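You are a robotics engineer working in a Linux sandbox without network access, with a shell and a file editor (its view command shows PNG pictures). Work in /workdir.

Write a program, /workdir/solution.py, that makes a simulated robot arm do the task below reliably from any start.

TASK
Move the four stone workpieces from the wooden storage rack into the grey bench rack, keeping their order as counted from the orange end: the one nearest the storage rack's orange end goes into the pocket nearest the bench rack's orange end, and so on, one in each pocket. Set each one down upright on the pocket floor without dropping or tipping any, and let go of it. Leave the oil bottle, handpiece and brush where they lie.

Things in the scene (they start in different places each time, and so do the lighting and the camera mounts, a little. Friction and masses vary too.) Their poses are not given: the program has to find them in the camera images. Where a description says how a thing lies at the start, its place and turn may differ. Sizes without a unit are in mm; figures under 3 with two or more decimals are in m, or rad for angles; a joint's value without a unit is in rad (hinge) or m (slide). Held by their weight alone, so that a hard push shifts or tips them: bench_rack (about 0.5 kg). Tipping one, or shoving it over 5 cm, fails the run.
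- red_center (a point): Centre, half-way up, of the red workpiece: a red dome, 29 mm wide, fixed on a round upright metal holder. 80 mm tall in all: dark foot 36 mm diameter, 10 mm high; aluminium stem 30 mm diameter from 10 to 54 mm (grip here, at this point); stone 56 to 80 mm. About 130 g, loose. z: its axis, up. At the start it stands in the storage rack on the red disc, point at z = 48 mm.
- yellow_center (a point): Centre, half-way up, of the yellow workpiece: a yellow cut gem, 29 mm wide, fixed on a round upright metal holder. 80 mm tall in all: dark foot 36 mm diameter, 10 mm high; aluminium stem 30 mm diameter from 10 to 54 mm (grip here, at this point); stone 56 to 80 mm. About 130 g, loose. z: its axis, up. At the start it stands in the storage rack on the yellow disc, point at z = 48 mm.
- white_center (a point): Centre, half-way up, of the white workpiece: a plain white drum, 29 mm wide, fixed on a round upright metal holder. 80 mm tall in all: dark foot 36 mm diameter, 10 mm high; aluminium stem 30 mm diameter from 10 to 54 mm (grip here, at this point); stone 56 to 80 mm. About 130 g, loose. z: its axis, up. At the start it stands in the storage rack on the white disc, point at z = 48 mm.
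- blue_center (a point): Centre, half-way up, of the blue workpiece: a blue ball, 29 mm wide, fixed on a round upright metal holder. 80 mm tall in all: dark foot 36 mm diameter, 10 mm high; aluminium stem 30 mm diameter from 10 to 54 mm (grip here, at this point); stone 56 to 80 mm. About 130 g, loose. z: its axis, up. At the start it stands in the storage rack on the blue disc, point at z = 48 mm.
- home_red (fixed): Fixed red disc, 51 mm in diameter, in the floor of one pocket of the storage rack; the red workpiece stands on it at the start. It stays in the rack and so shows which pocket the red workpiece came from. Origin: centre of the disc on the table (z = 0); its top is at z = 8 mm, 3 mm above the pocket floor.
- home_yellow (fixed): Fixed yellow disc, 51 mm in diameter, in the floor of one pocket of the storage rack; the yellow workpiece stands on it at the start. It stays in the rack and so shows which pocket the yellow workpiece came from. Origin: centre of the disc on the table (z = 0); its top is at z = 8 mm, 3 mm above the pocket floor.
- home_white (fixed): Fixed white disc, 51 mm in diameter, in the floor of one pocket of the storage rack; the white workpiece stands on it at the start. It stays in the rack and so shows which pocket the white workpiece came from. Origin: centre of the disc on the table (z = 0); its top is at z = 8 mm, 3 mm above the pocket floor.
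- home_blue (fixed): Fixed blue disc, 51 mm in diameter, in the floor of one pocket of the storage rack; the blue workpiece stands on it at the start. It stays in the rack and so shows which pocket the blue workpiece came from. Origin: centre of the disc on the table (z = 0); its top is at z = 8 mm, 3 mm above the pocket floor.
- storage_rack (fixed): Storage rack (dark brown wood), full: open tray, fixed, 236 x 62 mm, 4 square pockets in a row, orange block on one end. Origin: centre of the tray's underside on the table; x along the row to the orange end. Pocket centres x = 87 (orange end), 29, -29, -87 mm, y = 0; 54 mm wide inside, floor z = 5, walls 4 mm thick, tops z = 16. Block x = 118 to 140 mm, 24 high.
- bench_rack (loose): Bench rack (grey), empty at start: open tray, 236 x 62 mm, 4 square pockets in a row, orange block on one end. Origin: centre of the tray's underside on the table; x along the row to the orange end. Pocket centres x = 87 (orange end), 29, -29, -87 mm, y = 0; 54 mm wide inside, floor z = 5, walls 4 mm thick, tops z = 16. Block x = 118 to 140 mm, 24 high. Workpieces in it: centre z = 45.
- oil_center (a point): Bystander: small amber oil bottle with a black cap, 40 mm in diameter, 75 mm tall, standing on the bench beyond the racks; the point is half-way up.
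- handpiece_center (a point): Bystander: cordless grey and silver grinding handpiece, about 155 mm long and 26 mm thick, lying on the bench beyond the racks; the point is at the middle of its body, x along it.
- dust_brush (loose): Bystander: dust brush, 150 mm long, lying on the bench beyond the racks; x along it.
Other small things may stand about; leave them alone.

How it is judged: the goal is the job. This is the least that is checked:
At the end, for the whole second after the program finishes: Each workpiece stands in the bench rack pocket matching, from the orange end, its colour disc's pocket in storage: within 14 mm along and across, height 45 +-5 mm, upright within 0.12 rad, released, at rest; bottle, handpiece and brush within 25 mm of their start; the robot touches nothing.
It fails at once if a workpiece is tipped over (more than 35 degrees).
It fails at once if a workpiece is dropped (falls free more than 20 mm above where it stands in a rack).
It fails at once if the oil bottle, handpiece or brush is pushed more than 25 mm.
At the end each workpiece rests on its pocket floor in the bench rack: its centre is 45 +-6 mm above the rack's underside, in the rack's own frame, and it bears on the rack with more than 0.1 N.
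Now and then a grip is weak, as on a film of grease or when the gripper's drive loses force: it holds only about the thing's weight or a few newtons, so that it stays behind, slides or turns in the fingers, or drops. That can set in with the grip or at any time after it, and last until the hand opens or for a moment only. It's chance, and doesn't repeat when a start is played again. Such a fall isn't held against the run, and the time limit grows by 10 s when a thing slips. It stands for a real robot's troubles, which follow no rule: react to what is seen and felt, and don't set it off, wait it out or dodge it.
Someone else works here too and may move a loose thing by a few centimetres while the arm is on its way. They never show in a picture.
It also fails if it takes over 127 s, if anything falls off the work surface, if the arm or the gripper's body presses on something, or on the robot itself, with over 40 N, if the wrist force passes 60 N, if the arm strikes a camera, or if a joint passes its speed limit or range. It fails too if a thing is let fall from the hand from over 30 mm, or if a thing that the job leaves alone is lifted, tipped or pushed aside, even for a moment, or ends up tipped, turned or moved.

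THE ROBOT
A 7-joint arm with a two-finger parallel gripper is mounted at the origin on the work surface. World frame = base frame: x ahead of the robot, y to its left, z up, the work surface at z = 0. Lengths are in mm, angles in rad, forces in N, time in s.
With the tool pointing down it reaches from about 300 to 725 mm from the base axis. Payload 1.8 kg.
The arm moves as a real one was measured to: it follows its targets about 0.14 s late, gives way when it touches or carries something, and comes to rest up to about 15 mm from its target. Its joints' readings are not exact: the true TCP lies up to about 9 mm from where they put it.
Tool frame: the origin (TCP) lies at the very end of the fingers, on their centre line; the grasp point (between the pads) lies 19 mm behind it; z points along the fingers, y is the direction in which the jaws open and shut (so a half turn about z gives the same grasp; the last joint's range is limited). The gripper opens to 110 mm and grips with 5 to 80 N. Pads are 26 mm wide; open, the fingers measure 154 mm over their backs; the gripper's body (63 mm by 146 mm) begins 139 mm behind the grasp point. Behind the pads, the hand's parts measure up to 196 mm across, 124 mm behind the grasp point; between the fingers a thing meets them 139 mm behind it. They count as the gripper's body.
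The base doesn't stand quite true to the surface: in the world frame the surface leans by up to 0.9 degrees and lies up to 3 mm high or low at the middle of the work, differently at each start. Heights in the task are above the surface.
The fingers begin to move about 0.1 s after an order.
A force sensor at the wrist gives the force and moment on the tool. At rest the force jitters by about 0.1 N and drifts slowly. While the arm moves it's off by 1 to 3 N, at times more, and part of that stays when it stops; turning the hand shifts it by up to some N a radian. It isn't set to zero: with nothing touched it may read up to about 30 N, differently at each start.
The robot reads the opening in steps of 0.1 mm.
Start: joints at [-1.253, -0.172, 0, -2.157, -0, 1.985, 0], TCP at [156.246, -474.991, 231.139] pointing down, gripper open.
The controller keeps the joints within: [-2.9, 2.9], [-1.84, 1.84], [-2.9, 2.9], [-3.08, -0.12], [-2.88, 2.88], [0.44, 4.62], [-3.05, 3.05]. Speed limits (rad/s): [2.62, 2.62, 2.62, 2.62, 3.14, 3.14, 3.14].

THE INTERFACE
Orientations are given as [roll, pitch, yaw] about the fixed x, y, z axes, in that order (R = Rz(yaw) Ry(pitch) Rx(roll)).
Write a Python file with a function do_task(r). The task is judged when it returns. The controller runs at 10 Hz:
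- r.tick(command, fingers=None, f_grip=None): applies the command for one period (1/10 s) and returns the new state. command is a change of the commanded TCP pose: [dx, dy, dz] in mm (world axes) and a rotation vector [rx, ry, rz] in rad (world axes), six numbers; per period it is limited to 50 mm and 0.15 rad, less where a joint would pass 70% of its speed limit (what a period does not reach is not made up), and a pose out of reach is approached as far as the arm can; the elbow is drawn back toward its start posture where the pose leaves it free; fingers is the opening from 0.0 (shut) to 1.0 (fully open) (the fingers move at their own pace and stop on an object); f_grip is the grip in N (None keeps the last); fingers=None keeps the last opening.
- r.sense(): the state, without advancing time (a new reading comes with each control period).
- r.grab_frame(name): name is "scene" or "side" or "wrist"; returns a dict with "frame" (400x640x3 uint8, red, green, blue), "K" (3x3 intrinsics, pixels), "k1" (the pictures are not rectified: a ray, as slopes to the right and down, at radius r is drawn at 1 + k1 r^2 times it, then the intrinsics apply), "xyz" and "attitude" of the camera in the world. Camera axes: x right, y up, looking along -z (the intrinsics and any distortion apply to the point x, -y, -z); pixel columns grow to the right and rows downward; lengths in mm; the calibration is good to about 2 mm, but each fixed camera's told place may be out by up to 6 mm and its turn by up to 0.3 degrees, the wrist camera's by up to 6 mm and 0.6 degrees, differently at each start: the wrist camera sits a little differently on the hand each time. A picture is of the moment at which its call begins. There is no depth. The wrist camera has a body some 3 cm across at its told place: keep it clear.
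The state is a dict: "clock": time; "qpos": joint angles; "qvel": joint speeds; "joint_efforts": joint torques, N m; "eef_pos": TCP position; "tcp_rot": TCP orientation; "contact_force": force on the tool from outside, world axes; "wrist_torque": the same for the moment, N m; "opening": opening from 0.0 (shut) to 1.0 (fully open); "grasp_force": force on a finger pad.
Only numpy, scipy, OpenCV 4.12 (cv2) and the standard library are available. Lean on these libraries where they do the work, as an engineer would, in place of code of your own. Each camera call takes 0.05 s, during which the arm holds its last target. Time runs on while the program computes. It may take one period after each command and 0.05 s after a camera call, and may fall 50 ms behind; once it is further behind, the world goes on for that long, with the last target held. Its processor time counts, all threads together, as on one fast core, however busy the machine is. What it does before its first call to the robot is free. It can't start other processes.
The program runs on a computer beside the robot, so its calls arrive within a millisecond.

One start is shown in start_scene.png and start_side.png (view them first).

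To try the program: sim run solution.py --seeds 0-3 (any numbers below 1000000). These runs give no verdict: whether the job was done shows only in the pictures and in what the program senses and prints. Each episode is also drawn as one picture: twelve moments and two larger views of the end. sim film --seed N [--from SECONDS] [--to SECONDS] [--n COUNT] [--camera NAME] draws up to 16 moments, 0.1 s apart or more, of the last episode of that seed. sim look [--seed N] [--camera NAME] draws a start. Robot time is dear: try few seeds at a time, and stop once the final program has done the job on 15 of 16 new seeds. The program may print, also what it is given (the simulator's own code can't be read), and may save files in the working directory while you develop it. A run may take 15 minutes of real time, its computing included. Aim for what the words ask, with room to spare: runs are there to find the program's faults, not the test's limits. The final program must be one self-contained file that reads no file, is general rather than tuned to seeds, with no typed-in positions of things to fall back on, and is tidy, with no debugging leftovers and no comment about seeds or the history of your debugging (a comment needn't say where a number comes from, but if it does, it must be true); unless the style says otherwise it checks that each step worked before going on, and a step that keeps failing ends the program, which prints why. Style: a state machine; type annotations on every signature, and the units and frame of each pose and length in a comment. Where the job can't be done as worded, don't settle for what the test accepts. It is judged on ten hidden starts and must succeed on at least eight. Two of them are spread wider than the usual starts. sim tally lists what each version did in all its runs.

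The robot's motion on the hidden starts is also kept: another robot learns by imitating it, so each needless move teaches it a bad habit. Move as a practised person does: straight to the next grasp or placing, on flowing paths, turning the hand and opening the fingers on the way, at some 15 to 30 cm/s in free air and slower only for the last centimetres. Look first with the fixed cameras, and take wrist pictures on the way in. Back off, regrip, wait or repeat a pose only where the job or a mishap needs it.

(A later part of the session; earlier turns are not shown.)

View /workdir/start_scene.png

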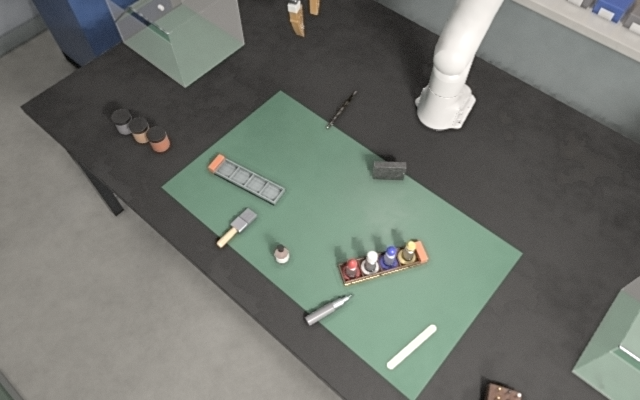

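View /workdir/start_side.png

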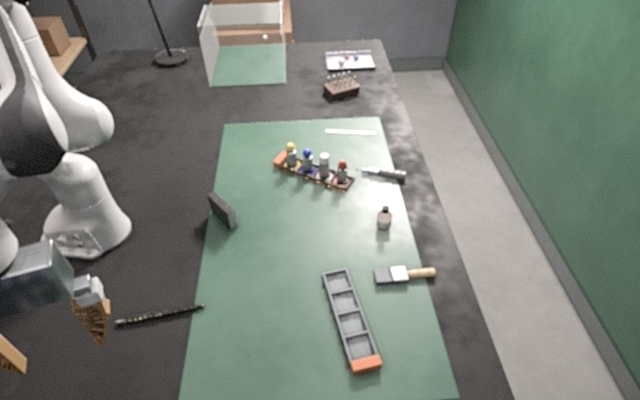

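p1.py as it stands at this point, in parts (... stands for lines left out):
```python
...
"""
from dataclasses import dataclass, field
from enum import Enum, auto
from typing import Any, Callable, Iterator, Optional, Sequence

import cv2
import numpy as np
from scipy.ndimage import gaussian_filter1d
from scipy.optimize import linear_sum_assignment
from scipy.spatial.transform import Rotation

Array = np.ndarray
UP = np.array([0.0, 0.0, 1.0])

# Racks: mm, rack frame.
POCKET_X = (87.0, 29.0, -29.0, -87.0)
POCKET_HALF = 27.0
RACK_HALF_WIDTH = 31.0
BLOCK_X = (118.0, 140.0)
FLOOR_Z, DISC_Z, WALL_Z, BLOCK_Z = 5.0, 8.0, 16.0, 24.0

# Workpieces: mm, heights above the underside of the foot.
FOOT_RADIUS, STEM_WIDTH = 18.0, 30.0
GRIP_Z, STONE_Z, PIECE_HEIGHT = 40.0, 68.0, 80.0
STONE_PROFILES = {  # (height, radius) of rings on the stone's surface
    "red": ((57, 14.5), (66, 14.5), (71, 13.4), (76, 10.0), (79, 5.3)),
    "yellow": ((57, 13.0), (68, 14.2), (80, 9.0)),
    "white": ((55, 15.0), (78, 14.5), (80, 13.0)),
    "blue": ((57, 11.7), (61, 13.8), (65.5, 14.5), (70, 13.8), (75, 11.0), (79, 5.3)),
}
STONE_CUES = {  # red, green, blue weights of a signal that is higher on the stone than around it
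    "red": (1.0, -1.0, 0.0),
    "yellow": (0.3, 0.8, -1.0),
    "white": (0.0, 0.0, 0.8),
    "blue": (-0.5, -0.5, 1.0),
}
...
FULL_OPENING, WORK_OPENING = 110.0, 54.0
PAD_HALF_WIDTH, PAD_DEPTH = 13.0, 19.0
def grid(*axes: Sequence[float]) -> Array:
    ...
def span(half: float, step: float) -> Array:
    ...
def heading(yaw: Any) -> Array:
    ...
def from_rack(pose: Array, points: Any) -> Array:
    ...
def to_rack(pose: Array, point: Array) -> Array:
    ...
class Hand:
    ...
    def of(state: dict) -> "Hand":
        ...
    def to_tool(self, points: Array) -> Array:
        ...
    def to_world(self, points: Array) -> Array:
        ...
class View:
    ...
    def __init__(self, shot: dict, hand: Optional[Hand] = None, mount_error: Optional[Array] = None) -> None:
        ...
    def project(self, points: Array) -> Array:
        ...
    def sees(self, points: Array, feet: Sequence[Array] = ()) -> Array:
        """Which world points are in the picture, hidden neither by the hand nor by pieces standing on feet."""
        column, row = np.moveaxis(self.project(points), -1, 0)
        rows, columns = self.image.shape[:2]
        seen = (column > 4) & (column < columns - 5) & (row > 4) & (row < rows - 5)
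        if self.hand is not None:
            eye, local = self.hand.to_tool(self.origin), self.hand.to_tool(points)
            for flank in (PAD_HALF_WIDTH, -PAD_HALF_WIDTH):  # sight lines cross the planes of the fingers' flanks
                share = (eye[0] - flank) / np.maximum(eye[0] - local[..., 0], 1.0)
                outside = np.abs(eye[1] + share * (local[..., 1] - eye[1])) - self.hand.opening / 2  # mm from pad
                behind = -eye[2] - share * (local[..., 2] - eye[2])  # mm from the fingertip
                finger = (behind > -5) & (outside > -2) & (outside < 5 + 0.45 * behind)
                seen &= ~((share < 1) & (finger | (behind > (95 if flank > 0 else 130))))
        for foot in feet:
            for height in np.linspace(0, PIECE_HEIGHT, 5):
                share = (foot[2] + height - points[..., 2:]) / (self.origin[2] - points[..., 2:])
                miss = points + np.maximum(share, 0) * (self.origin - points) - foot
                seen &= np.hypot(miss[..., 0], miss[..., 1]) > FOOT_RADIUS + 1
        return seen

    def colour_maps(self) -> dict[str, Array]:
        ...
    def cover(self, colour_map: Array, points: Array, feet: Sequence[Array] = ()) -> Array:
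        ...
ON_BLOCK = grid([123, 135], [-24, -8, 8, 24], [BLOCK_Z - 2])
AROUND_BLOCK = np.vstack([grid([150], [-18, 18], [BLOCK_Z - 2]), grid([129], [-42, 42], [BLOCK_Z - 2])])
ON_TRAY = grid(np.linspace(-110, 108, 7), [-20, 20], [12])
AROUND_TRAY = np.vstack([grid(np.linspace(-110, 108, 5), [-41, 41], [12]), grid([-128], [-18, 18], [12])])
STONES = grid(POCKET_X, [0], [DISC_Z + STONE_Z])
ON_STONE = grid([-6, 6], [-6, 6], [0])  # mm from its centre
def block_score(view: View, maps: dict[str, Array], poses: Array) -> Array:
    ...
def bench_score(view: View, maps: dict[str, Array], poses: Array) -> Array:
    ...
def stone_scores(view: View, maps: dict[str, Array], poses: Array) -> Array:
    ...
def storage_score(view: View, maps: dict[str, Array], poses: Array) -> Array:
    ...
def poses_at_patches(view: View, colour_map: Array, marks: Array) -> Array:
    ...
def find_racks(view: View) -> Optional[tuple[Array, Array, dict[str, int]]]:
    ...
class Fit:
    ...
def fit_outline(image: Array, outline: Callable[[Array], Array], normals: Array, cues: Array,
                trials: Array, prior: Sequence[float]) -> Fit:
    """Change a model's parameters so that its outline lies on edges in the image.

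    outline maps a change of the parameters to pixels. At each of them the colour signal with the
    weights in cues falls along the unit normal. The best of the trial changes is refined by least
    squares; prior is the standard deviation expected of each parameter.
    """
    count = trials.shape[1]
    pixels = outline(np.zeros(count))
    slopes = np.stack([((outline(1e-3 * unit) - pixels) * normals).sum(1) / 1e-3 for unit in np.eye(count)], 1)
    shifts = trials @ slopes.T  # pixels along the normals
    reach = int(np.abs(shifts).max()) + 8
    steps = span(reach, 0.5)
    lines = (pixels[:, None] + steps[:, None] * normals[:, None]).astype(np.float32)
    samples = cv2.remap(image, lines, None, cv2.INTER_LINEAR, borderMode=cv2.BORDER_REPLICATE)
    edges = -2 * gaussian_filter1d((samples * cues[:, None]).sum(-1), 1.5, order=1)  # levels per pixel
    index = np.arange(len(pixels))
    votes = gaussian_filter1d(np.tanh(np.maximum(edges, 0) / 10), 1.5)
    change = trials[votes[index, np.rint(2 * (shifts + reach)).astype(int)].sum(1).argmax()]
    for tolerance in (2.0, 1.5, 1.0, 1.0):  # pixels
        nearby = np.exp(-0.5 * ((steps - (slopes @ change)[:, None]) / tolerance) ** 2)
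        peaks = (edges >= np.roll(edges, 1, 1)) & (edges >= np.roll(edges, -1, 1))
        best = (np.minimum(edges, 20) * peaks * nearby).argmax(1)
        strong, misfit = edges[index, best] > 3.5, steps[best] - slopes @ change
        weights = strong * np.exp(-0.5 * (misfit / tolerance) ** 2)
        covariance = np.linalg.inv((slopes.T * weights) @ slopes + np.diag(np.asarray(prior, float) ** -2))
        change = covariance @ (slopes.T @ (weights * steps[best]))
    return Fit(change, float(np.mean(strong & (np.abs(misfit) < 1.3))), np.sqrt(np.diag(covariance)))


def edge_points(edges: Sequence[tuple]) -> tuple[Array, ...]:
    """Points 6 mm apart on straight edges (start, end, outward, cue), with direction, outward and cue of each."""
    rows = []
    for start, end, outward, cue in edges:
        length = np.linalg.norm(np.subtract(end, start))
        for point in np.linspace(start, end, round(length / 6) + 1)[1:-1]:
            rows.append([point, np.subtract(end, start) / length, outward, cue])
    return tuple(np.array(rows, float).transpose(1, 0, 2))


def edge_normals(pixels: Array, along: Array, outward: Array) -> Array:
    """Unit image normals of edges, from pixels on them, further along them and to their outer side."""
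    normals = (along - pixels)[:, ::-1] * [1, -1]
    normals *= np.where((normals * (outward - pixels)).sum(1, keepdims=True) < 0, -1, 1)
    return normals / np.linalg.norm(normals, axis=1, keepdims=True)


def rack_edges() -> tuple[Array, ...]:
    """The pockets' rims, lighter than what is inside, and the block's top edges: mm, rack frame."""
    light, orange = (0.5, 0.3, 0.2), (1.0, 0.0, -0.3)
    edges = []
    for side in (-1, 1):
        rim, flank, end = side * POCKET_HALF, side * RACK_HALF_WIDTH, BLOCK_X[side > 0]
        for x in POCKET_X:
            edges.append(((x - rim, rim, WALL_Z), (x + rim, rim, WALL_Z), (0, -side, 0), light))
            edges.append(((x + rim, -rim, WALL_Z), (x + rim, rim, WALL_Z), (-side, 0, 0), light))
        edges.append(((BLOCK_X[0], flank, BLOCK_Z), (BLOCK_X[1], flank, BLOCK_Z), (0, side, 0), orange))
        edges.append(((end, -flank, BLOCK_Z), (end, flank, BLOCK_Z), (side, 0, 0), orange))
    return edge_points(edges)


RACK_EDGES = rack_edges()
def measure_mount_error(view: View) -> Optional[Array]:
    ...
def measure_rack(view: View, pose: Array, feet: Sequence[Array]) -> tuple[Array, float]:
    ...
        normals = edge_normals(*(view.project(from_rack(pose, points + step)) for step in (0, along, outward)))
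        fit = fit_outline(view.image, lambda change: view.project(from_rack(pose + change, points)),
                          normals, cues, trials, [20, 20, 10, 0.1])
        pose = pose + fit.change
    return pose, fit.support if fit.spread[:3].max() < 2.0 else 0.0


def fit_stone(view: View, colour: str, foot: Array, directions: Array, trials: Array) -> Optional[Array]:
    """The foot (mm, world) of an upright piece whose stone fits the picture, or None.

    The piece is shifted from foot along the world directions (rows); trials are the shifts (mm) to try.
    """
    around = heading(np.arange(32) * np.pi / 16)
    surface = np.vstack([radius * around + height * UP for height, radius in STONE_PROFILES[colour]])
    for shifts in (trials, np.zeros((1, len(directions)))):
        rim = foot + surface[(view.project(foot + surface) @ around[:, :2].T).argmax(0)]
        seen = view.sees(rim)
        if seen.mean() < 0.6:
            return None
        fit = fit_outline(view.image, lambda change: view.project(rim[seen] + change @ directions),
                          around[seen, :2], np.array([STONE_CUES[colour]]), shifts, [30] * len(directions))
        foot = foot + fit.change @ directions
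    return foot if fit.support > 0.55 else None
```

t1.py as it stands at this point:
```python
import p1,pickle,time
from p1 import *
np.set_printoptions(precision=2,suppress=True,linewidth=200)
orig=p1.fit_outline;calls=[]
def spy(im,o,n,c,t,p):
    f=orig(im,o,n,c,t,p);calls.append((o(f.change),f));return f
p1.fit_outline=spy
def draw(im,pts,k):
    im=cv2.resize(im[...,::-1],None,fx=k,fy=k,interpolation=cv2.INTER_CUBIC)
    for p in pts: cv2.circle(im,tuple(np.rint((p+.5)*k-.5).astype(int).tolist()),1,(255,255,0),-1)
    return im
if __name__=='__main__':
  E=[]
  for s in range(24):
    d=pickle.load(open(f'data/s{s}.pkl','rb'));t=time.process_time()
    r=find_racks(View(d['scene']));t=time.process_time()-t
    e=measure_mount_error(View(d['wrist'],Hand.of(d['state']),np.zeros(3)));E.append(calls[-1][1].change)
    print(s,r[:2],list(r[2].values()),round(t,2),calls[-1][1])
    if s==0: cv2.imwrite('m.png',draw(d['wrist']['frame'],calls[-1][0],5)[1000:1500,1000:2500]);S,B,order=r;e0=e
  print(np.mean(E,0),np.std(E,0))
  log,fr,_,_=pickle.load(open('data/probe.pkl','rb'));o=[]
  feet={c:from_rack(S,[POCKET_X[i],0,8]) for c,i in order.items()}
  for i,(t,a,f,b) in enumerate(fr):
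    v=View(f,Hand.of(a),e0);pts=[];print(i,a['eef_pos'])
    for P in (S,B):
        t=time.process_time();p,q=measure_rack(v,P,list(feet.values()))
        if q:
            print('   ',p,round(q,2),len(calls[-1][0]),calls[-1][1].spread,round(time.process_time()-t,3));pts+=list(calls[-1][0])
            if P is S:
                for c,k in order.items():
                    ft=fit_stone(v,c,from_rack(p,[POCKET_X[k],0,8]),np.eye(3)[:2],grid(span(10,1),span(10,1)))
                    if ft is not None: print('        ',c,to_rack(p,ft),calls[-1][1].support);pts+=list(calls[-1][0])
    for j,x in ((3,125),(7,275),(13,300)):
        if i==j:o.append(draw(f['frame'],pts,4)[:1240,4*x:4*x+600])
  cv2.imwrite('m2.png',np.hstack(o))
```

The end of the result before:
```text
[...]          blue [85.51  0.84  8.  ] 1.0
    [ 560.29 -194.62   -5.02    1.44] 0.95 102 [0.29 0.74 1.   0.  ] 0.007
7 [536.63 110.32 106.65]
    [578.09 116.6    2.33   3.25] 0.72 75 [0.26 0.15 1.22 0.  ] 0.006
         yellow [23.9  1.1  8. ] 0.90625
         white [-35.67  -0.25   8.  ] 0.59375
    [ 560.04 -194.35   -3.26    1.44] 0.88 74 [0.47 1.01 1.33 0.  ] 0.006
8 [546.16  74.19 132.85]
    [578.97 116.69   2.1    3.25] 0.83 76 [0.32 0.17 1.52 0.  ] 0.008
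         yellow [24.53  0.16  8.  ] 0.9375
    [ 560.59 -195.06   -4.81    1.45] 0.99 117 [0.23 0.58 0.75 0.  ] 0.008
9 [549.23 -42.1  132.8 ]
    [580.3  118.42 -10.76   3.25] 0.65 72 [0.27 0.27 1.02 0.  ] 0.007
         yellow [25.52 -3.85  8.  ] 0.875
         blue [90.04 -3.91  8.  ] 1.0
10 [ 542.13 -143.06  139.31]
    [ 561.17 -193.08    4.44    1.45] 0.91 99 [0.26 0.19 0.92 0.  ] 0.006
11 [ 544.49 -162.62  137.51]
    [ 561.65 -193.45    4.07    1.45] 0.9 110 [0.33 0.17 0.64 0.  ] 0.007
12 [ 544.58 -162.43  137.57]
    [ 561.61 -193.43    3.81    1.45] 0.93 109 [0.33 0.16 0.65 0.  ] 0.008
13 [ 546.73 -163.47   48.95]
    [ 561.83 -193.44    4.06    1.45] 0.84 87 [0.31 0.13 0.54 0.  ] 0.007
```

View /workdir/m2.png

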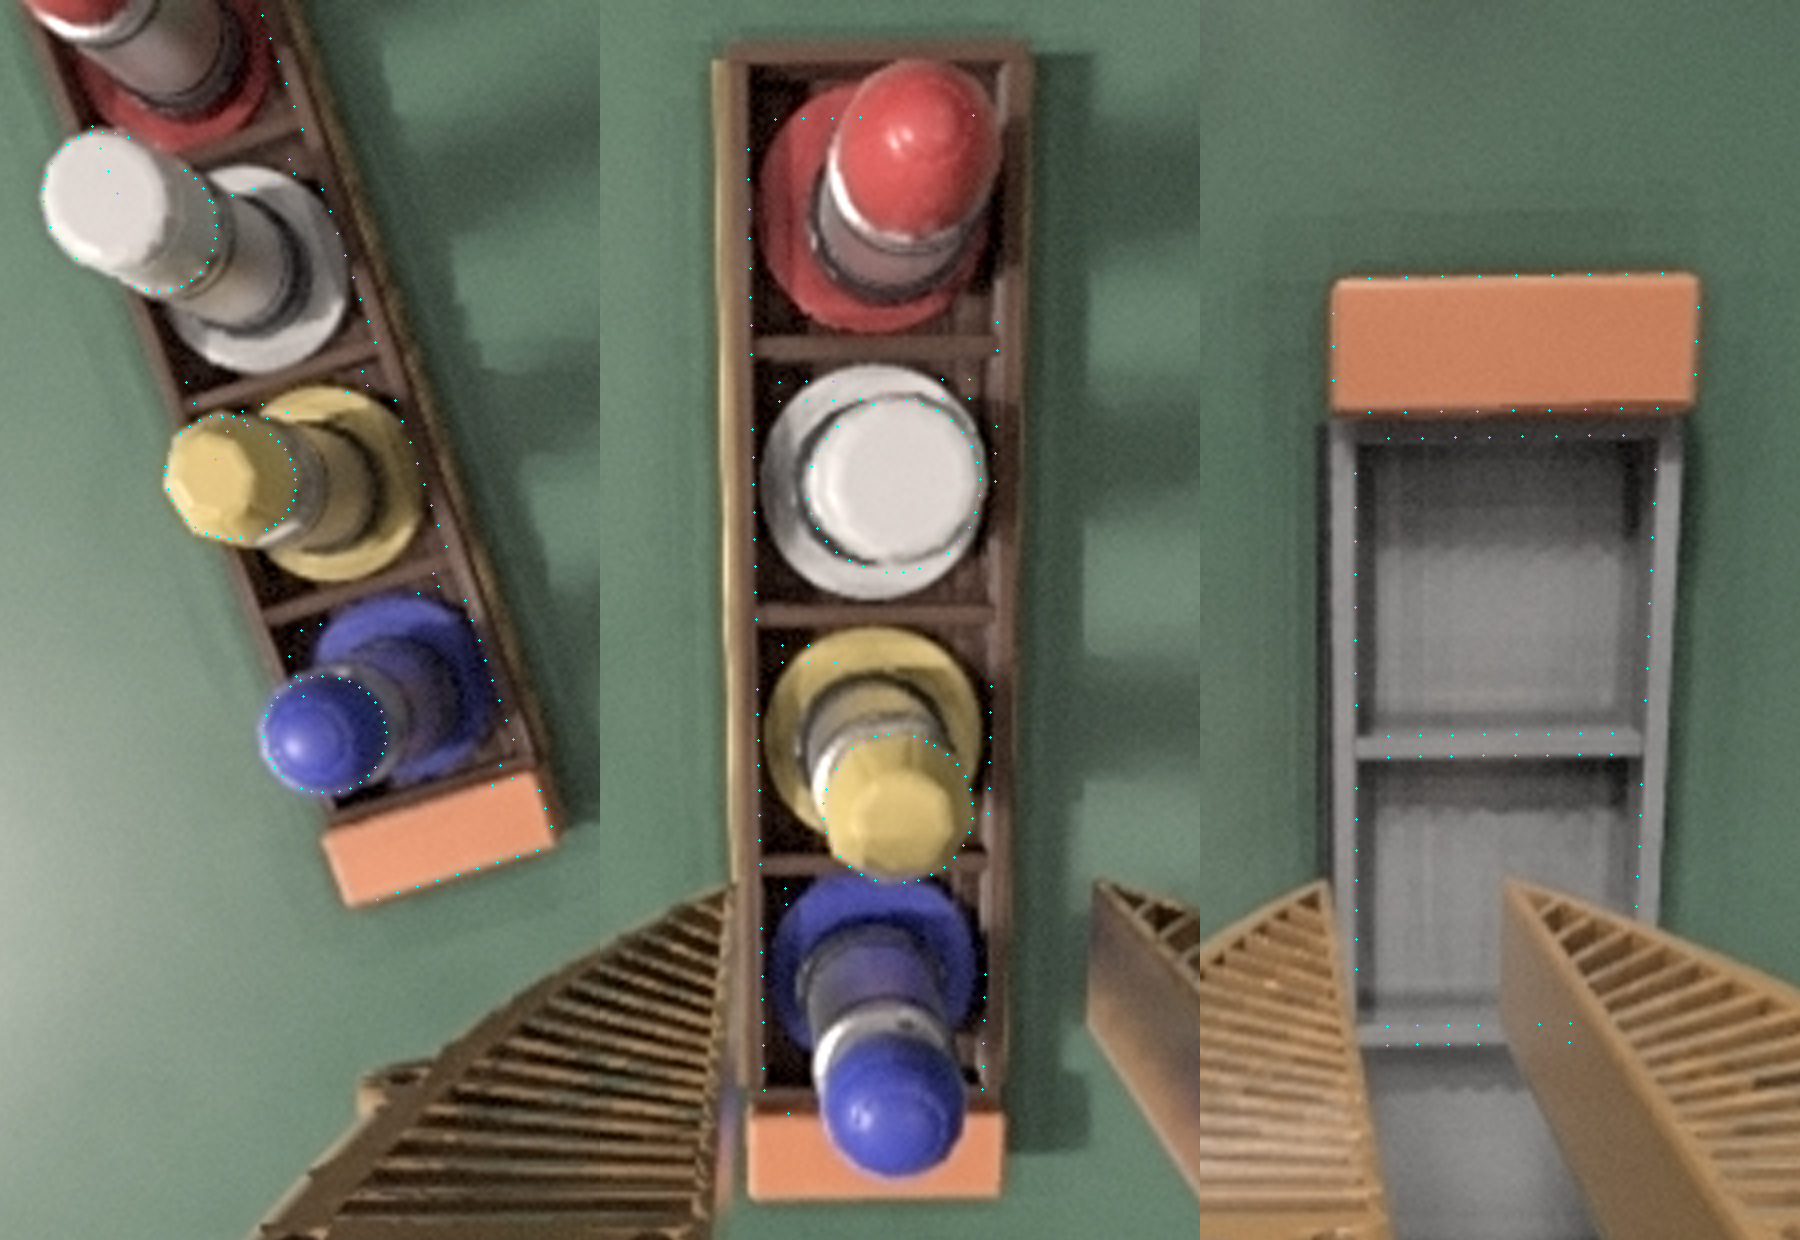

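```bash
cd /workdir; python3 - <<'E'
s=open('p1.py').read()
a=s.index('def edge_points');b=s.index('def edge_normals')
s=s[:a]+'''def straight_edge(start: tuple, end: tuple, outward: tuple, cue: tuple) -> list:
    """Edge samples 6 mm apart, each [point (mm), direction, outward direction, colour cue]."""
    length = np.linalg.norm(np.subtract(end, start))
    return [[point, np.subtract(end, start) / length, outward, cue]
            for point in np.linspace(start, end, round(length / 6) + 1)[1:-1]]


'''+s[b:]
a=s.index('def rack_edges');b=s.index('def fit_stone')
s=s[:a]+'''def rack_edges(discs: dict[str, int]) -> Array:
    """Edge samples (rack frame) of the pockets' rims, the block's top and the coloured discs in their pockets."""
    light, orange = (0.5, 0.3, 0.2), (1.0, 0.0, -0.3)
    edges = []
    for side in (-1, 1):
        rim, flank, end = side * POCKET_HALF, side * RACK_HALF_WIDTH, BLOCK_X[side > 0]
        for x in POCKET_X:
            edges += straight_edge((x - rim, rim, WALL_Z), (x + rim, rim, WALL_Z), (0, -side, 0), light)
            edges += straight_edge((x + rim, -rim, WALL_Z), (x + rim, rim, WALL_Z), (-side, 0, 0), light)
        edges += straight_edge((BLOCK_X[0], flank, BLOCK_Z), (BLOCK_X[1], flank, BLOCK_Z), (0, side, 0), orange)
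        edges += straight_edge((end, -flank, BLOCK_Z), (end, flank, BLOCK_Z), (side, 0, 0), orange)
    for colour, pocket in discs.items():
        edges += [[DISC_RADIUS * outward + [POCKET_X[pocket], 0, DISC_Z], np.cross(UP, outward), outward,
                   STONE_CUES[colour]] for outward in heading(np.arange(24) * np.pi / 12)]
    return np.array(edges, float)


def measure_mount_error(view: View) -> Optional[Array]:
    """How far the wrist camera sits from its told place (mm, tool frame), going by the fingertips."""
    hand, tan, half = view.hand, (1.0, 0.0, -1.0), PAD_HALF_WIDTH
    edges = []  # mm, tool frame: each finger's tip, the far edge of its pad and the near edge of its back
    for side in (-1, 1):
        y = side * hand.opening / 2
        edges += straight_edge((-half, y, 0), (half, y, 0), (0, -side, 1), tan)
        edges += straight_edge((-half, y, 0), (-half, y, -36), (-1, -side, 0), tan)
        edges += straight_edge((half, y + side * 1.5, 0), (half, y + side * 15.0, -36), (1, side, 0), tan)
    points, along, outward, cues = np.array(edges, float).swapaxes(0, 1)
    normals = edge_normals(*(view.project(hand.to_world(points + step)) for step in (0, along, outward)))
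    fit = fit_outline(view.image, lambda error: view.project(hand.to_world(points - error)), normals, cues,
                      grid(span(10, 1), span(10, 1), span(8, 2)), [5, 5, 4])
    return fit.change if fit.support > 0.6 else None


def measure_rack(view: View, edges: Array, pose: Array, feet: Sequence[Array]) -> tuple[Array, float]:
    """The rack pose within about 20 mm of the given one that fits a wrist picture, and its support (0 to 1).

    The rack may lean a little about its point nearest the hand, so the pose is truest there.
    """
    pivot = np.array([np.clip(to_rack(pose, view.hand.tcp)[0], POCKET_X[-1], POCKET_X[0]), 0, 0])  # rack frame
    for trials in (grid(span(20, 2.5), span(20, 2.5), span(14, 7), span(0.06, 0.03), [0], [0]),
                   grid(span(2, 1), span(2, 1), span(3, 3), span(0.01, 0.01), [0], [0])):
        seen = view.sees(from_rack(pose, edges[:, 0]), feet)
        if seen.sum() < 20:
            return pose, 0.0
        points, along, outward, cues = edges[seen].swapaxes(0, 1)

        def outline(change: Array) -> Array:
            leaning = points + np.cross([change[4], change[5], 0], points - pivot)
            return view.project(from_rack(pose + change[:4], leaning))

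        normals = edge_normals(*(view.project(from_rack(pose, points + step)) for step in (0, along, outward)))
        fit = fit_outline(view.image, outline, normals, cues, trials, [20, 20, 10, 0.1, 0.015, 0.015])
        pose = pose + fit.change[:4]
    return pose, fit.support if fit.spread[:3].max() < 2.5 else 0.0


'''+s[b:]
s=s.replace("POCKET_HALF = 27.0","POCKET_HALF, DISC_RADIUS = 27.0, 25.5")
s=s.replace("for flank in (PAD_HALF_WIDTH, -PAD_HALF_WIDTH):  # sight lines cross the planes of the fingers' flanks","for x in span(PAD_HALF_WIDTH, PAD_HALF_WIDTH / 2):  # where the sight lines cross slices of the hand").replace("eye[0] - flank","eye[0] - x").replace("(95 if flank > 0 else 130)","110")
open('p1.py','w').write(s)
s=open('t1.py').read()
s=s.replace("measure_rack(v,P,","measure_rack(v,rack_edges(order if P is S else {}),P,").replace("calls[-1][1].spread","calls[-1][1].spread[:3],calls[-1][1].change[4:]*100").replace("    print(s,r[:2]","    #")
open('t1.py','w').write(s)
E
export OPENBLAS_NUM_THREADS=1; python3 t1.py
```

View /workdir/m2.png

```text
[1.12 0.88 0.99] [2.23 2.19 2.54]
0 [ 156.21 -474.88  231.27]
1 [ 200.22 -417.32  218.22]
2 [ 326.96 -221.98  193.8 ]
    [ 560.35 -193.09    7.12    1.45] 1.0 125 [0.68 0.37 2.01] [-0.47 -0.96] 0.016
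3 [448.5  -12.57 168.92]
    [585.91 127.22   6.92   3.25] 0.4 91 [0.33 0.59 1.77] [ 0.3  -0.01] 0.019
         yellow [30.21  8.25  8.  ] 0.78125
         white [-28.08   9.36   8.  ] 0.75
    [ 561.2  -187.68    8.07    1.45] 0.99 152 [0.25 0.51 1.42] [-0.07 -1.93] 0.015
4 [527.76 106.81 149.33]
    [587.2  117.84   6.51   3.25] 0.88 133 [0.18 0.19 0.74] [-0.39  0.65] 0.023
         red [-85.67   3.68   8.  ] 0.625
         yellow [31.93  0.92  8.  ] 0.6875
         white [-29.44  -0.89   8.  ] 0.71875
         blue [92.    0.41  8.  ] 0.84375
    [ 560.98 -190.41    0.79    1.44] 0.98 102 [0.35 1.39 1.92] [-0.42 -2.13] 0.012
5 [533.52 109.15 147.4 ]
    [587.18 117.96   7.14   3.25] 0.91 128 [0.18 0.19 0.72] [-0.23  0.52] 0.019
         red [-85.96   3.61   8.  ] 0.59375
         yellow [32.04  0.98  8.  ] 0.78125
         white [-29.53   0.07   8.  ] 0.65625
         blue [91.84  0.77  8.  ] 0.875
    [ 561.04 -190.19    0.85    1.44] 1.0 102 [0.36 1.4  1.91] [-0.34 -2.23] 0.012
6 [533.54 109.08 147.38]
    [587.16 117.98   7.18   3.25] 0.87 130 [0.19 0.19 0.73] [-0.48  0.96] 0.021
         red [-86.     3.47   8.  ] 0.59375
         yellow [31.99  0.97  8.  ] 0.75
         white [-29.35   0.27   8.  ] 0.65625
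         blue [91.96  0.6   8.  ] 0.90625
    [ 561.   -190.19    0.96    1.44] 1.0 102 [0.37 1.41 1.91] [-0.5  -2.13] 0.012
7 [536.63 110.32 106.65]
    [587.17 117.6    7.3    3.25] 0.88 127 [0.17 0.18 0.64] [-0.44  1.5 ] 0.018
         yellow [31.9  0.8  8. ] 0.78125
         white [-29.71  -0.65   8.  ] 0.625
         blue [91.88  0.75  8.  ] 0.8125
    [ 560.76 -190.52    0.85    1.44] 0.89 74 [0.51 1.42 1.69] [-0.11 -2.61] 0.01
8 [546.16  74.19 132.85]
    [587.37 117.54   6.1    3.25] 0.93 115 [0.23 0.2  1.23] [-0.38  1.02] 0.021
         yellow [32.31  0.12  8.  ] 0.9375
    [ 560.9  -190.67    1.46    1.45] 0.98 128 [0.3  1.19 1.69] [-0.03 -2.16] 0.013
9 [549.23 -42.1  132.8 ]
    [587.13 115.75   7.59   3.25] 0.83 82 [0.25 0.32 0.93] [0.08 0.08] 0.021
         yellow [31.12 -1.21  8.  ] 0.90625
         blue [91.46 -1.08  8.  ] 0.875
10 [ 542.13 -143.06  139.31]
    [ 561.44 -193.01    4.24    1.45] 0.94 108 [0.31 0.28 0.97] [-0.63 -0.55] 0.012
11 [ 544.49 -162.62  137.51]
    [ 561.59 -193.43    4.22    1.45] 0.94 108 [0.33 0.21 0.75] [-0.69 -0.18] 0.013
12 [ 544.58 -162.43  137.57]
    [ 561.65 -193.45    4.05    1.45] 0.94 109 [0.33 0.22 0.75] [-0.66 -0.21] 0.012
13 [ 546.73 -163.47   48.95]
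    [ 561.82 -193.46    3.98    1.44] 0.86 84 [0.34 0.18 0.56] [-1.21  0.2 ] 0.011
```

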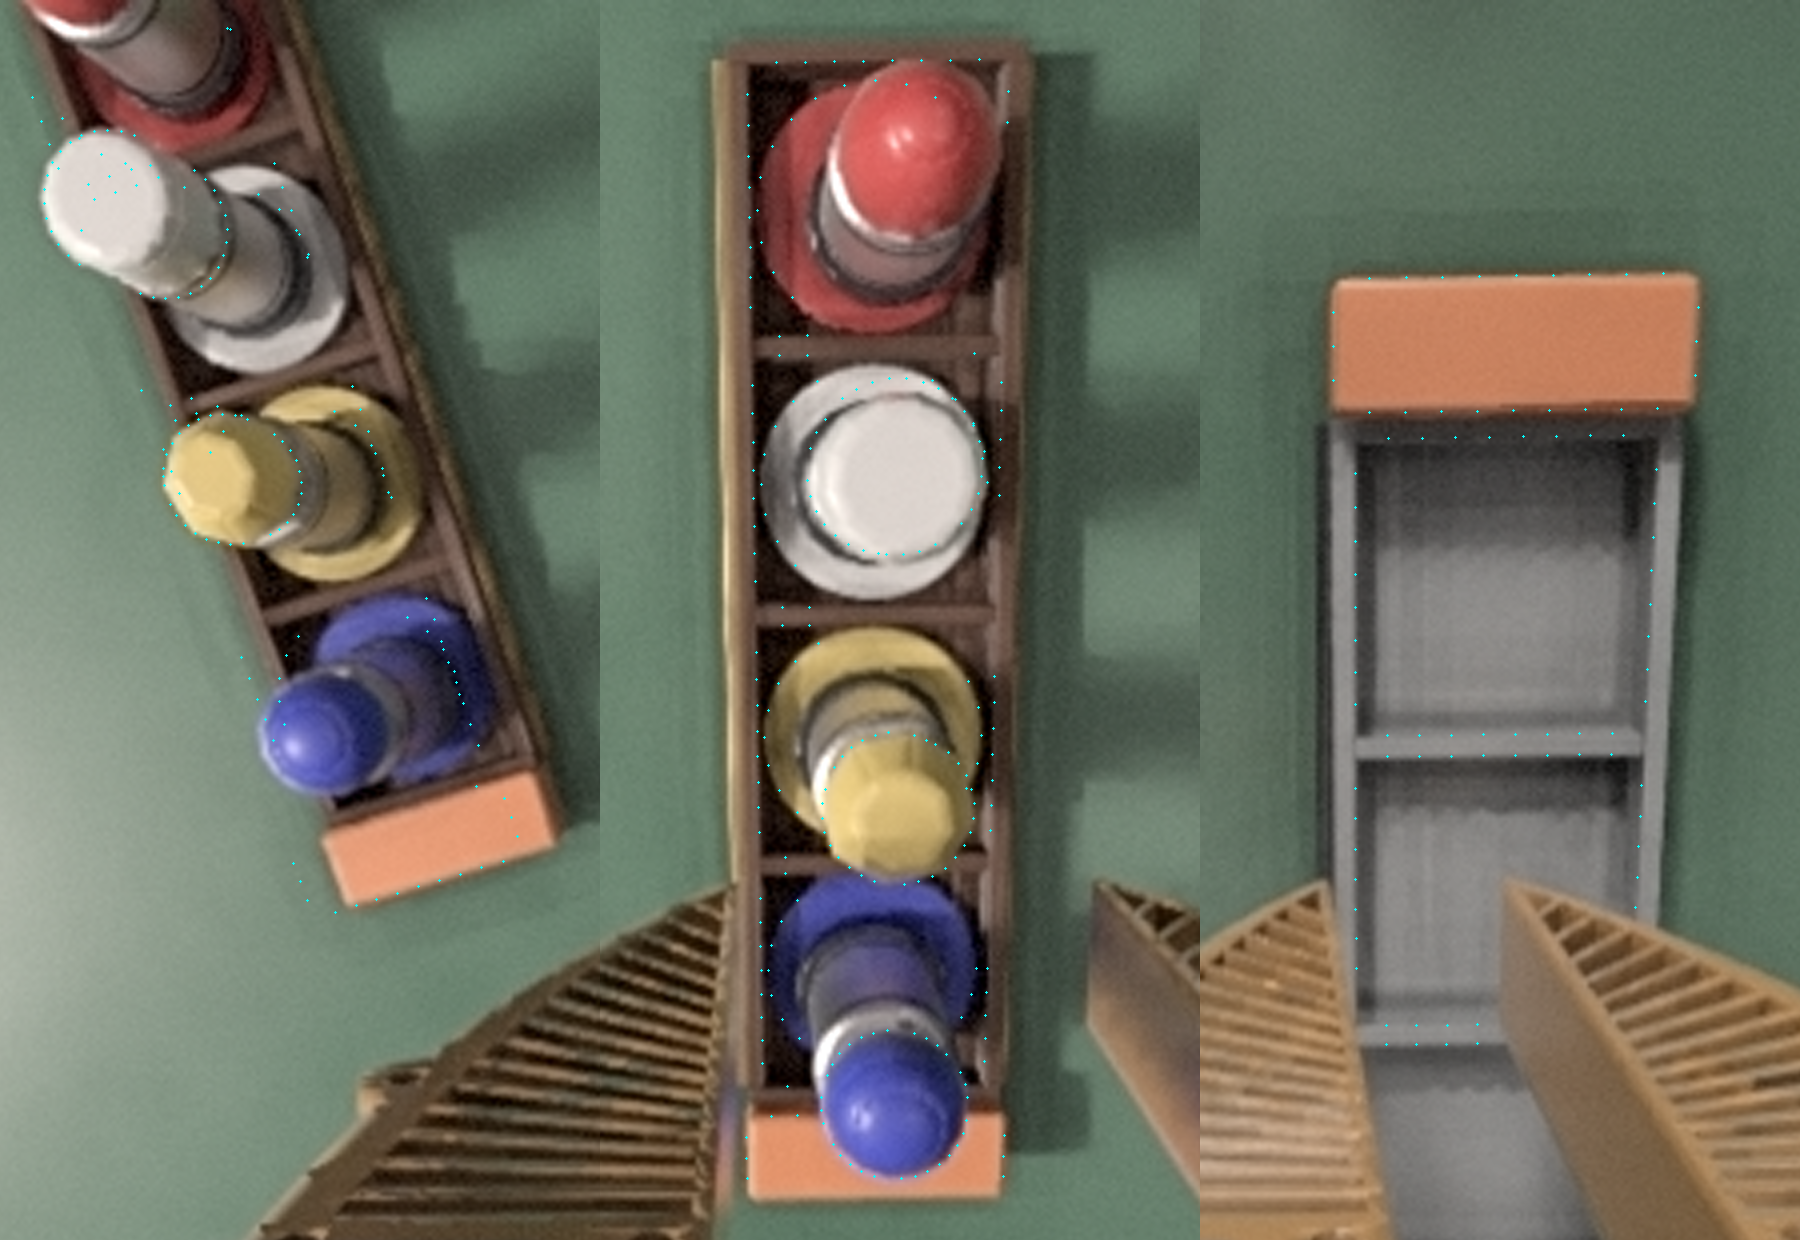

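```bash
cd /workdir; python3 - <<'E'
s=open('p1.py').read()
a=s.index('    count = trials.shape[1]');b=s.index('def straight_edge')
s=s[:a]+'''    count = trials.shape[1]
    pixels, tangents = outline(np.zeros(count)), normals[:, ::-1] * [3, -3]  # 3 pixels per step along an edge
    jacobian = np.stack([(outline(1e-3 * unit) - pixels) / 1e-3 for unit in np.eye(count)], -1)
    slopes, slides = (np.einsum("ni,nip->np", axis, jacobian) for axis in (normals, tangents))
    across, along = (np.rint(np.float32(trials) @ np.float32(rates.T)).astype(np.int32) for rates in (slopes, slides))

    # Edge strength (levels per pixel) in a patch around each point: [point, step along, step across].
    steps, rows = span(np.abs(across).max() + 8, 1), span(np.abs(along).max(), 1)
    lines = (pixels[:, None] + rows[:, None] * tangents[:, None]).reshape(-1, 2)
    maps = np.float32(lines.T[..., None]) + np.float32(normals.repeat(len(rows), 0).T[..., None]) * np.float32(steps)
    patches = cv2.remap(image, *maps, cv2.INTER_LINEAR, borderMode=cv2.BORDER_REPLICATE)
    signal = (np.float32(patches).reshape(len(pixels), -1, 3) @ np.float32(cues[..., None])).reshape(-1, len(steps))
    edges = cv2.filter2D(signal, -1, np.array([[0.5, 0, -0.5]]))
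    votes = cv2.GaussianBlur(np.tanh(np.maximum(edges - 2, 0) / 8), (5, 1), 0.9)
    index = np.arange(len(pixels))
    middles = np.int32((index * len(rows) + len(rows) // 2) * len(steps) + len(steps) // 2)
    winner = votes.take(middles + along * len(steps) + across).sum(1).argmax()

    change, edges = trials[winner], edges[index * len(rows) + len(rows) // 2 + along[winner]]
    before, after = np.roll(edges, 1, 1), np.roll(edges, -1, 1)
    peaks = np.minimum(edges, 20) * (edges >= before) * (edges >= after)
    places = steps + np.clip(0.5 * (after - before) / np.maximum(2 * edges - before - after, 1e-3), -0.5, 0.5)
    for tolerance in (2.0, 1.5, 1.0, 1.0):  # pixels
        misfits = places - (slopes @ change)[:, None]
        closeness = np.exp(-0.5 * (misfits / tolerance) ** 2)
        best = index, (peaks * closeness).argmax(1)
        strong = peaks[best] > 4
        weights = strong * closeness[best]
        covariance = np.linalg.inv((slopes.T * weights) @ slopes + np.diag(np.asarray(prior, float) ** -2))
        change = covariance @ (slopes.T @ (weights * places[best]))
    return Fit(change, float(np.mean(strong & (np.abs(misfits[best]) < 1.3))), np.sqrt(np.diag(covariance)))


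'''+s[b:]
s=s.replace("from scipy.ndimage import gaussian_filter1d\n","")
s=s.replace('((57, 14.5), (66, 14.5), (71, 13.4), (76, 10.0), (79, 5.3))','((57, 14.5), (63, 13.9), (69, 12.2), (75, 8.9), (79, 4.2))')
open('p1.py','w').write(s)
E
cat > p2.py <<'E'


# ---------------------------------------------------------------- moving the arm

STEP_TIME = 0.125      # s per control step, with a wrist picture after every second one
LAG_STEPS = 1.2        # control steps by which the arm trails its target
SPEED = 280.0          # mm/s in free air
LANDING_SPEED = 40.0   # mm/s just before a piece touches down
ACCELERATION = 600.0   # mm/s^2
MM_PER_RAD = 260.0     # a turn of the hand takes as long as this much travel
CORNER = 62.0          # mm of each leg that a rounded corner takes
GRIP_FORCE = 30.0      # N


def hand_rotation(pose: Array) -> Rotation:
    """Orientation of the tool frame at a hand pose."""
    return Rotation.from_euler("xyz", [np.pi, pose[4], pose[3]])


class Arm:
    """Follows hand poses step by step, trimming away the error that friction and load leave."""

    def __init__(self, robot: Any) -> None:
        self.robot = robot
        self.state = robot.sense()
        self.target = np.r_[self.state["eef_pos"], self.state["tcp_rot"][2], 0.0]  # hand pose
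        self.recent = [self.target] * 3  # the last targets, newest first
        self.sent_position, self.sent_rotation = self.target[:3], hand_rotation(self.target)
        self.trim = np.zeros(6)   # added to the target: mm and rotation vector, world
        self.error = np.zeros(6)  # where the hand should be by now less where it is, in the same form
        self.opening = FULL_OPENING  # mm, as ordered

    @property
    def hand(self) -> Hand:
        return Hand.of(self.state)

    @property
    def upward_force(self) -> float:
        """N on the tool, the sensor's offset included."""
        return float(self.state["contact_force"][2])

    def step(self, target: Array, touching: bool = False) -> None:
        """Send one hand pose. Where the hand may touch something, the trim is left as it is."""
        if not touching:
            limit = np.repeat([20.0, 0.05], 3)  # mm, rad
            self.trim = np.clip(self.trim + 0.3 * self.error, -limit, limit)
        position = target[:3] + self.trim[:3]
        rotation = Rotation.from_rotvec(self.trim[3:]) * hand_rotation(target)
        turn = (rotation * self.sent_rotation.inv()).as_rotvec()
        turn /= max(1.0, np.linalg.norm(turn) / 0.148)  # rad, within the controller's limit per period
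        self.state = self.robot.tick([*(position - self.sent_position), *turn],
                                     fingers=self.opening / FULL_OPENING, f_grip=GRIP_FORCE)
        self.sent_position, self.sent_rotation = position, Rotation.from_rotvec(turn) * self.sent_rotation
        self.target, self.recent = target, [target] + self.recent[:2]
        due = self.recent[1] + (LAG_STEPS - 1) * (self.recent[2] - self.recent[1])
        hand = self.hand
        self.error = np.r_[due[:3] - hand.tcp, (hand_rotation(due) * Rotation.from_matrix(hand.axes.T)).as_rotvec()]


class Arch:
    """A timed path between hand poses: up, across at a given TCP height and down, with rounded corners."""

    def __init__(self, start: Array, goal: Array, height: float, landing: float) -> None:
        """height is in mm, world. The last landing mm are run at landing speed, without stopping at the end."""
        first, last = start.copy(), goal.copy()
        first[2], last[2] = max(start[2], height), max(goal[2], height)
        crossing = (last - first) * min(0.5, CORNER / max(self.lengths(last - first), 1.0))
        share = np.linspace(0, 1, 30)[:, None]
        rise = (first - start) * min(1.0, CORNER / max(first[2] - start[2], 1.0))
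        fall = (goal - last) * min(1.0, CORNER / max(last[2] - goal[2], 1.0))
        knots = np.vstack([start, first - (1 - share) ** 2 * rise + share ** 2 * crossing,
                           last - (1 - share) ** 2 * crossing + share ** 2 * fall, goal])
        knot_distance = np.r_[0, np.cumsum(self.lengths(np.diff(knots, axis=0)) + 1e-6)]
        distance, gap = np.linspace(0, knot_distance[-1], int(knot_distance[-1] / 4) + 5, retstep=True)  # mm
        self.poses = np.stack([np.interp(distance, knot_distance, column) for column in knots.T], 1)

        bend = np.linalg.norm(np.gradient(np.gradient(self.poses[:, :3], gap, axis=0), gap, axis=0), axis=1)
        speed = np.minimum(SPEED, np.sqrt(1.6 * ACCELERATION / np.maximum(bend, 1e-6)))
        speed[distance[-1] - distance <= landing] = LANDING_SPEED if landing else 0.0
        speed[0] = 0.0
        speed = np.sqrt((speed ** 2 + 2 * ACCELERATION * np.abs(distance - distance[:, None])).min(1))
        self.times = np.r_[0, np.cumsum(2 * gap / (speed[1:] + speed[:-1]))]  # s

    @staticmethod
    def lengths(moves: Array) -> Array:
        """How long moves between hand poses are, as mm of travel."""
        return np.maximum(np.linalg.norm(moves[..., :3], axis=-1), MM_PER_RAD * np.linalg.norm(moves[..., 3:], axis=-1))

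    def at(self, time: float) -> Array:
        return np.array([np.interp(time, self.times, column) for column in self.poses.T])


def follow_arch(start: Array, goal: Callable[[], Array], height: float, landing: float = 0.0) -> Iterator[Array]:
    """Hand poses, one per control step, on an arch that is bent toward the goal as that is seen to shift."""
    planned = goal()
    arch = Arch(start, planned, height, landing)
    summit_time = arch.times[np.argmax(arch.poses[:, 2] > height - 20)]
    time, shift = 0.0, np.zeros(5)
    while time < arch.times[-1]:
        behind = 0.0  # mm by which the path still misses the goal
        if time >= summit_time:
            wanted = goal() - planned - shift
            shift += 0.6 * wanted / max(1.0, Arch.lengths(wanted) / 20)
            behind = Arch.lengths(goal() - planned - shift)
        hurry = np.interp(behind, [4, 12], [1, 0.15]) if arch.times[-1] - time < 1.0 else 1.0
        time += STEP_TIME * hurry
        yield arch.at(time) + shift
E
cat > p3.py <<'E'


def do_task(r):
    shot=r.grab_frame('scene');S,B,order=find_racks(View(shot))
    h=Hand.of(r.sense());mount=measure_mount_error(View(r.grab_frame('wrist'),h,np.zeros(3)))
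    arm=Arm(r);P={'S':S,'B':B};ED={'S':rack_edges(order),'B':rack_edges({})}
    loc={c:('S',np.array([POCKET_X[i],0,8.])) for c,i in order.items()};n=0
    foot=lambda c: arm.hand.to_world(loc[c][1]) if loc[c][0]=='H' else from_rack(P[loc[c][0]],loc[c][1])
    def step(t,touch=False):
        nonlocal n
        arm.step(t,touch);n+=1;r.note(tag=tag,target=t,err=arm.error,trim=arm.trim)
        if n%2: return
        v=View(r.grab_frame('wrist'),arm.hand,mount);feet=[foot(c) for c in loc]
        for k in P:
            p,q=measure_rack(v,ED[k],P[k],feet)
            if q>.75:
                P[k]=p
                for c in loc:
                    if loc[c][0]==k:
                        f=fit_stone(v,c,foot(c),np.eye(3)[:2],grid(span(8,1),span(8,1)))
                        if f is not None: loc[c]=k,to_rack(p,f)
        r.note(P=dict(P),loc=dict(loc),mount=mount,order=order)
    near=lambda a,b:b+(a-b+np.pi/2)%np.pi-np.pi/2
    for c in sorted(order,key=order.get):
        tag='reach';arm.opening=54;y=near(P['S'][3],0)
        for t in follow_arch(arm.target,lambda:np.r_[foot(c)+21*UP,near(P['S'][3],y),0],132): step(t)
        tag='grip';step(t);arm.opening=0
        for i in range(4): step(t,True)
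        loc[c]='H',arm.hand.to_tool(foot(c));print(c,loc[c]);y=near(P['B'][3],y)
        def goal():
            g=np.r_[from_rack(P['B'],[POCKET_X[order[c]],0,5+6]),near(P['B'][3],y),0]
            g[:3]-=hand_rotation(g).apply(loc[c][1]);return g
        tag='carry'
        for t in follow_arch(arm.target,goal,132,12):
            step(t)
            if arm.hand.opening<20:
                print('LOST',c)
                for i in range(12): step(t)
                r.grab_frame('scene');r.grab_frame('side');return
        tag='down';f0=arm.upward_force
        for i in range(8):
            t=t-[0,0,4,0,0];step(t,True)
            if arm.upward_force-f0>4:break
        loc[c]='B',to_rack(P['B'],foot(c));print(loc[c],arm.upward_force-f0);loc[c][1][2]=5
        tag='open';arm.opening=54
        for i in range(3): step(t,True)
    tag='up';g=t+[0,0,90,0,0]
    for t in follow_arch(t,lambda:g,g[2]): step(t)
    step(t);step(t);print(loc);r.grab_frame('scene');r.grab_frame('side')
E
cat > rec.py <<'E'


import pickle as _p
_inner=do_task
class _Rec:
    def __init__(s,r): s.r=r;s.log=[];s.fr=[];s.key=None
    def sense(s): return s.r.sense()
    def tick(s,c,fingers=None,f_grip=None):
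        st=s.r.tick(c,fingers,f_grip);s.log.append(dict(st,cmd=np.array(c),fingers=fingers));return st
    def note(s,**k):
        if s.log: s.log[-1].update(k)
    def grab_frame(s,n):
        st=s.r.sense();f=s.r.grab_frame(n);s.fr.append((n,len(s.log)-1,st,f))
        if n=='scene' and not s.key: s.key="%.3f"%f['xyz'][0];print("KEY",s.key)
        return f
def do_task(r):
    np.set_printoptions(precision=1,suppress=True,linewidth=200)
    q=_Rec(r)
    try: _inner(q)
    finally: _p.dump((q.log,q.fr),open(f'data/k{q.key}.pkl','wb'))
E
cat > go.sh <<'E'
# usage: go.sh seeds [extra file]
cat p1.py p2.py p3.py $2 rec.py > dev.py
sim run dev.py --seeds $1 | tee run.log | grep -v KEY
python3 - <<'P'
import re,os
for s,k in re.findall(r'seed (\d+): .*?KEY (\S+)',open('run.log').read(),re.S):
    if os.path.exists(f'data/k{k}.pkl'): os.rename(f'data/k{k}.pkl',f'data/r{s}.pkl')
P
E
export OPENBLAS_NUM_THREADS=1; python3 t1.py | head -32; sh go.sh 0-1
```

```text
[ 0.95  1.04 -0.14] [2.51 2.47 2.96]
0 [ 156.21 -474.88  231.27]
1 [ 200.22 -417.32  218.22]
2 [ 326.96 -221.98  193.8 ]
    [ 550.6  -191.25   11.84    1.44] 0.64 138 [0.62 0.38 2.04] [-0.52 -1.34] 0.071
3 [448.5  -12.57 168.92]
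seed 0: stopped at 1.85 s: the program stopped with an error, or used up its computing time (1.85 s)
  peaks (forces smoothed over 0.04 s; joint_speed as a share of its limit): {'wrist_N': 2.04, 'joint_speed': 0.24}
  printed:
    Traceback (most recent call last):
      File "/workdir/dev.py", line 534, in do_task
        try: _inner(q)
             ~~~~~~^^^
      File "/workdir/dev.py", line 492, in do_task
        for t in follow_arch(arm.target,lambda:np.r_[foot(c)+21*UP,near(P['S'][3],y),0],132): step(t)
                                                                                              ~~~~^^^
      File "/workdir/dev.py", line 481, in step
        p,q=measure_rack(v,ED[k],P[k],feet)
            ~~~~~~~~~~~~^^^^^^^^^^^^^^^^^^^
      File "/workdir/dev.py", line 339, in measure_rack
        fit = fit_outline(view.image, outline, normals, cues, trials, [20, 20, 10, 0.1, 0.015, 0.015])
      File "/workdir/dev.py", line 251, in fit_outline
        patches = cv2.remap(image, *maps, cv2.INTER_LINEAR, borderMode=cv2.BORDER_REPLICATE)
    cv2.error: OpenCV(4.12.0) /io/opencv/modules/imgproc/src/imgwarp.cpp:1713: error: (-215:Assertion failed) dst.cols < SHRT_MAX && dst.rows < SHRT_MAX && src.cols < SHRT_MAX && src.rows < SHRT_MAX in function 'remap'
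    
seed 1: stopped at 1.35 s: the program stopped with an error, or used up its computing time (1.35 s)
  peaks (forces smoothed over 0.04 s; joint_speed as a share of its limit): {'wrist_N': 2.11, 'joint_speed': 0.19}
  printed:
    Traceback (most recent call last):
      File "/workdir/dev.py", line 534, in do_task
        try: _inner(q)
             ~~~~~~^^^
      File "/workdir/dev.py", line 492, in do_task
        for t in follow_arch(arm.target,lambda:np.r_[foot(c)+21*UP,near(P['S'][3],y),0],132): step(t)
                                                                                              ~~~~^^^
      File "/workdir/dev.py", line 481, in step
        p,q=measure_rack(v,ED[k],P[k],feet)
            ~~~~~~~~~~~~^^^^^^^^^^^^^^^^^^^
      File "/workdir/dev.py", line 339, in measure_rack
        fit = fit_outline(view.image, outline, normals, cues, trials, [20, 20, 10, 0.1, 0.015, 0.015])
      File "/workdir/dev.py", line 251, in fit_outline
        patches = cv2.remap(image, *maps, cv2.INTER_LINEAR, borderMode=cv2.BORDER_REPLICATE)
    cv2.error: OpenCV(4.12.0) /io/opencv/modules/imgproc/src/imgwarp.cpp:1713: error: (-215:Assertion failed) dst.cols < SHRT_MAX && dst.rows < SHRT_MAX && src.cols < SHRT_MAX && src.rows < SHRT_MAX in function 'remap'
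    
seed 0 drawn, picture: /workdir/pics/film_31_0.png
seed 1 drawn, picture: /workdir/pics/film_31_1.png
2 run
Traceback (most recent call last):
  File "/workdir/t1.py", line 26, in <module>
    t=time.process_time();p,q=measure_rack(v,rack_edges(order if P is S else {}),P,list(feet.values()))
                              ~~~~~~~~~~~~^^^^^^^^^^^^^^^^^^^^^^^^^^^^^^^^^^^^^^^^^^^^^^^^^^^^^^^^^^^^^
  File "/workdir/p1.py", line 339, in measure_rack
    fit = fit_outline(view.image, outline, normals, cues, trials, [20, 20, 10, 0.1, 0.015, 0.015])
  File "/workdir/t1.py", line 6, in spy
    f=orig(im,o,n,c,t,p);calls.append((o(f.change),f));return f
  File "/workdir/p1.py", line 251, in fit_outline
    patches = cv2.remap(image, *maps, cv2.INTER_LINEAR, borderMode=cv2.BORDER_REPLICATE)
cv2.error: OpenCV(4.12.0) /io/opencv/modules/imgproc/src/imgwarp.cpp:1713: error: (-215:Assertion failed) dst.cols < SHRT_MAX && dst.rows < SHRT_MAX && src.cols < SHRT_MAX && src.rows < SHRT_MAX in function 'remap'
```

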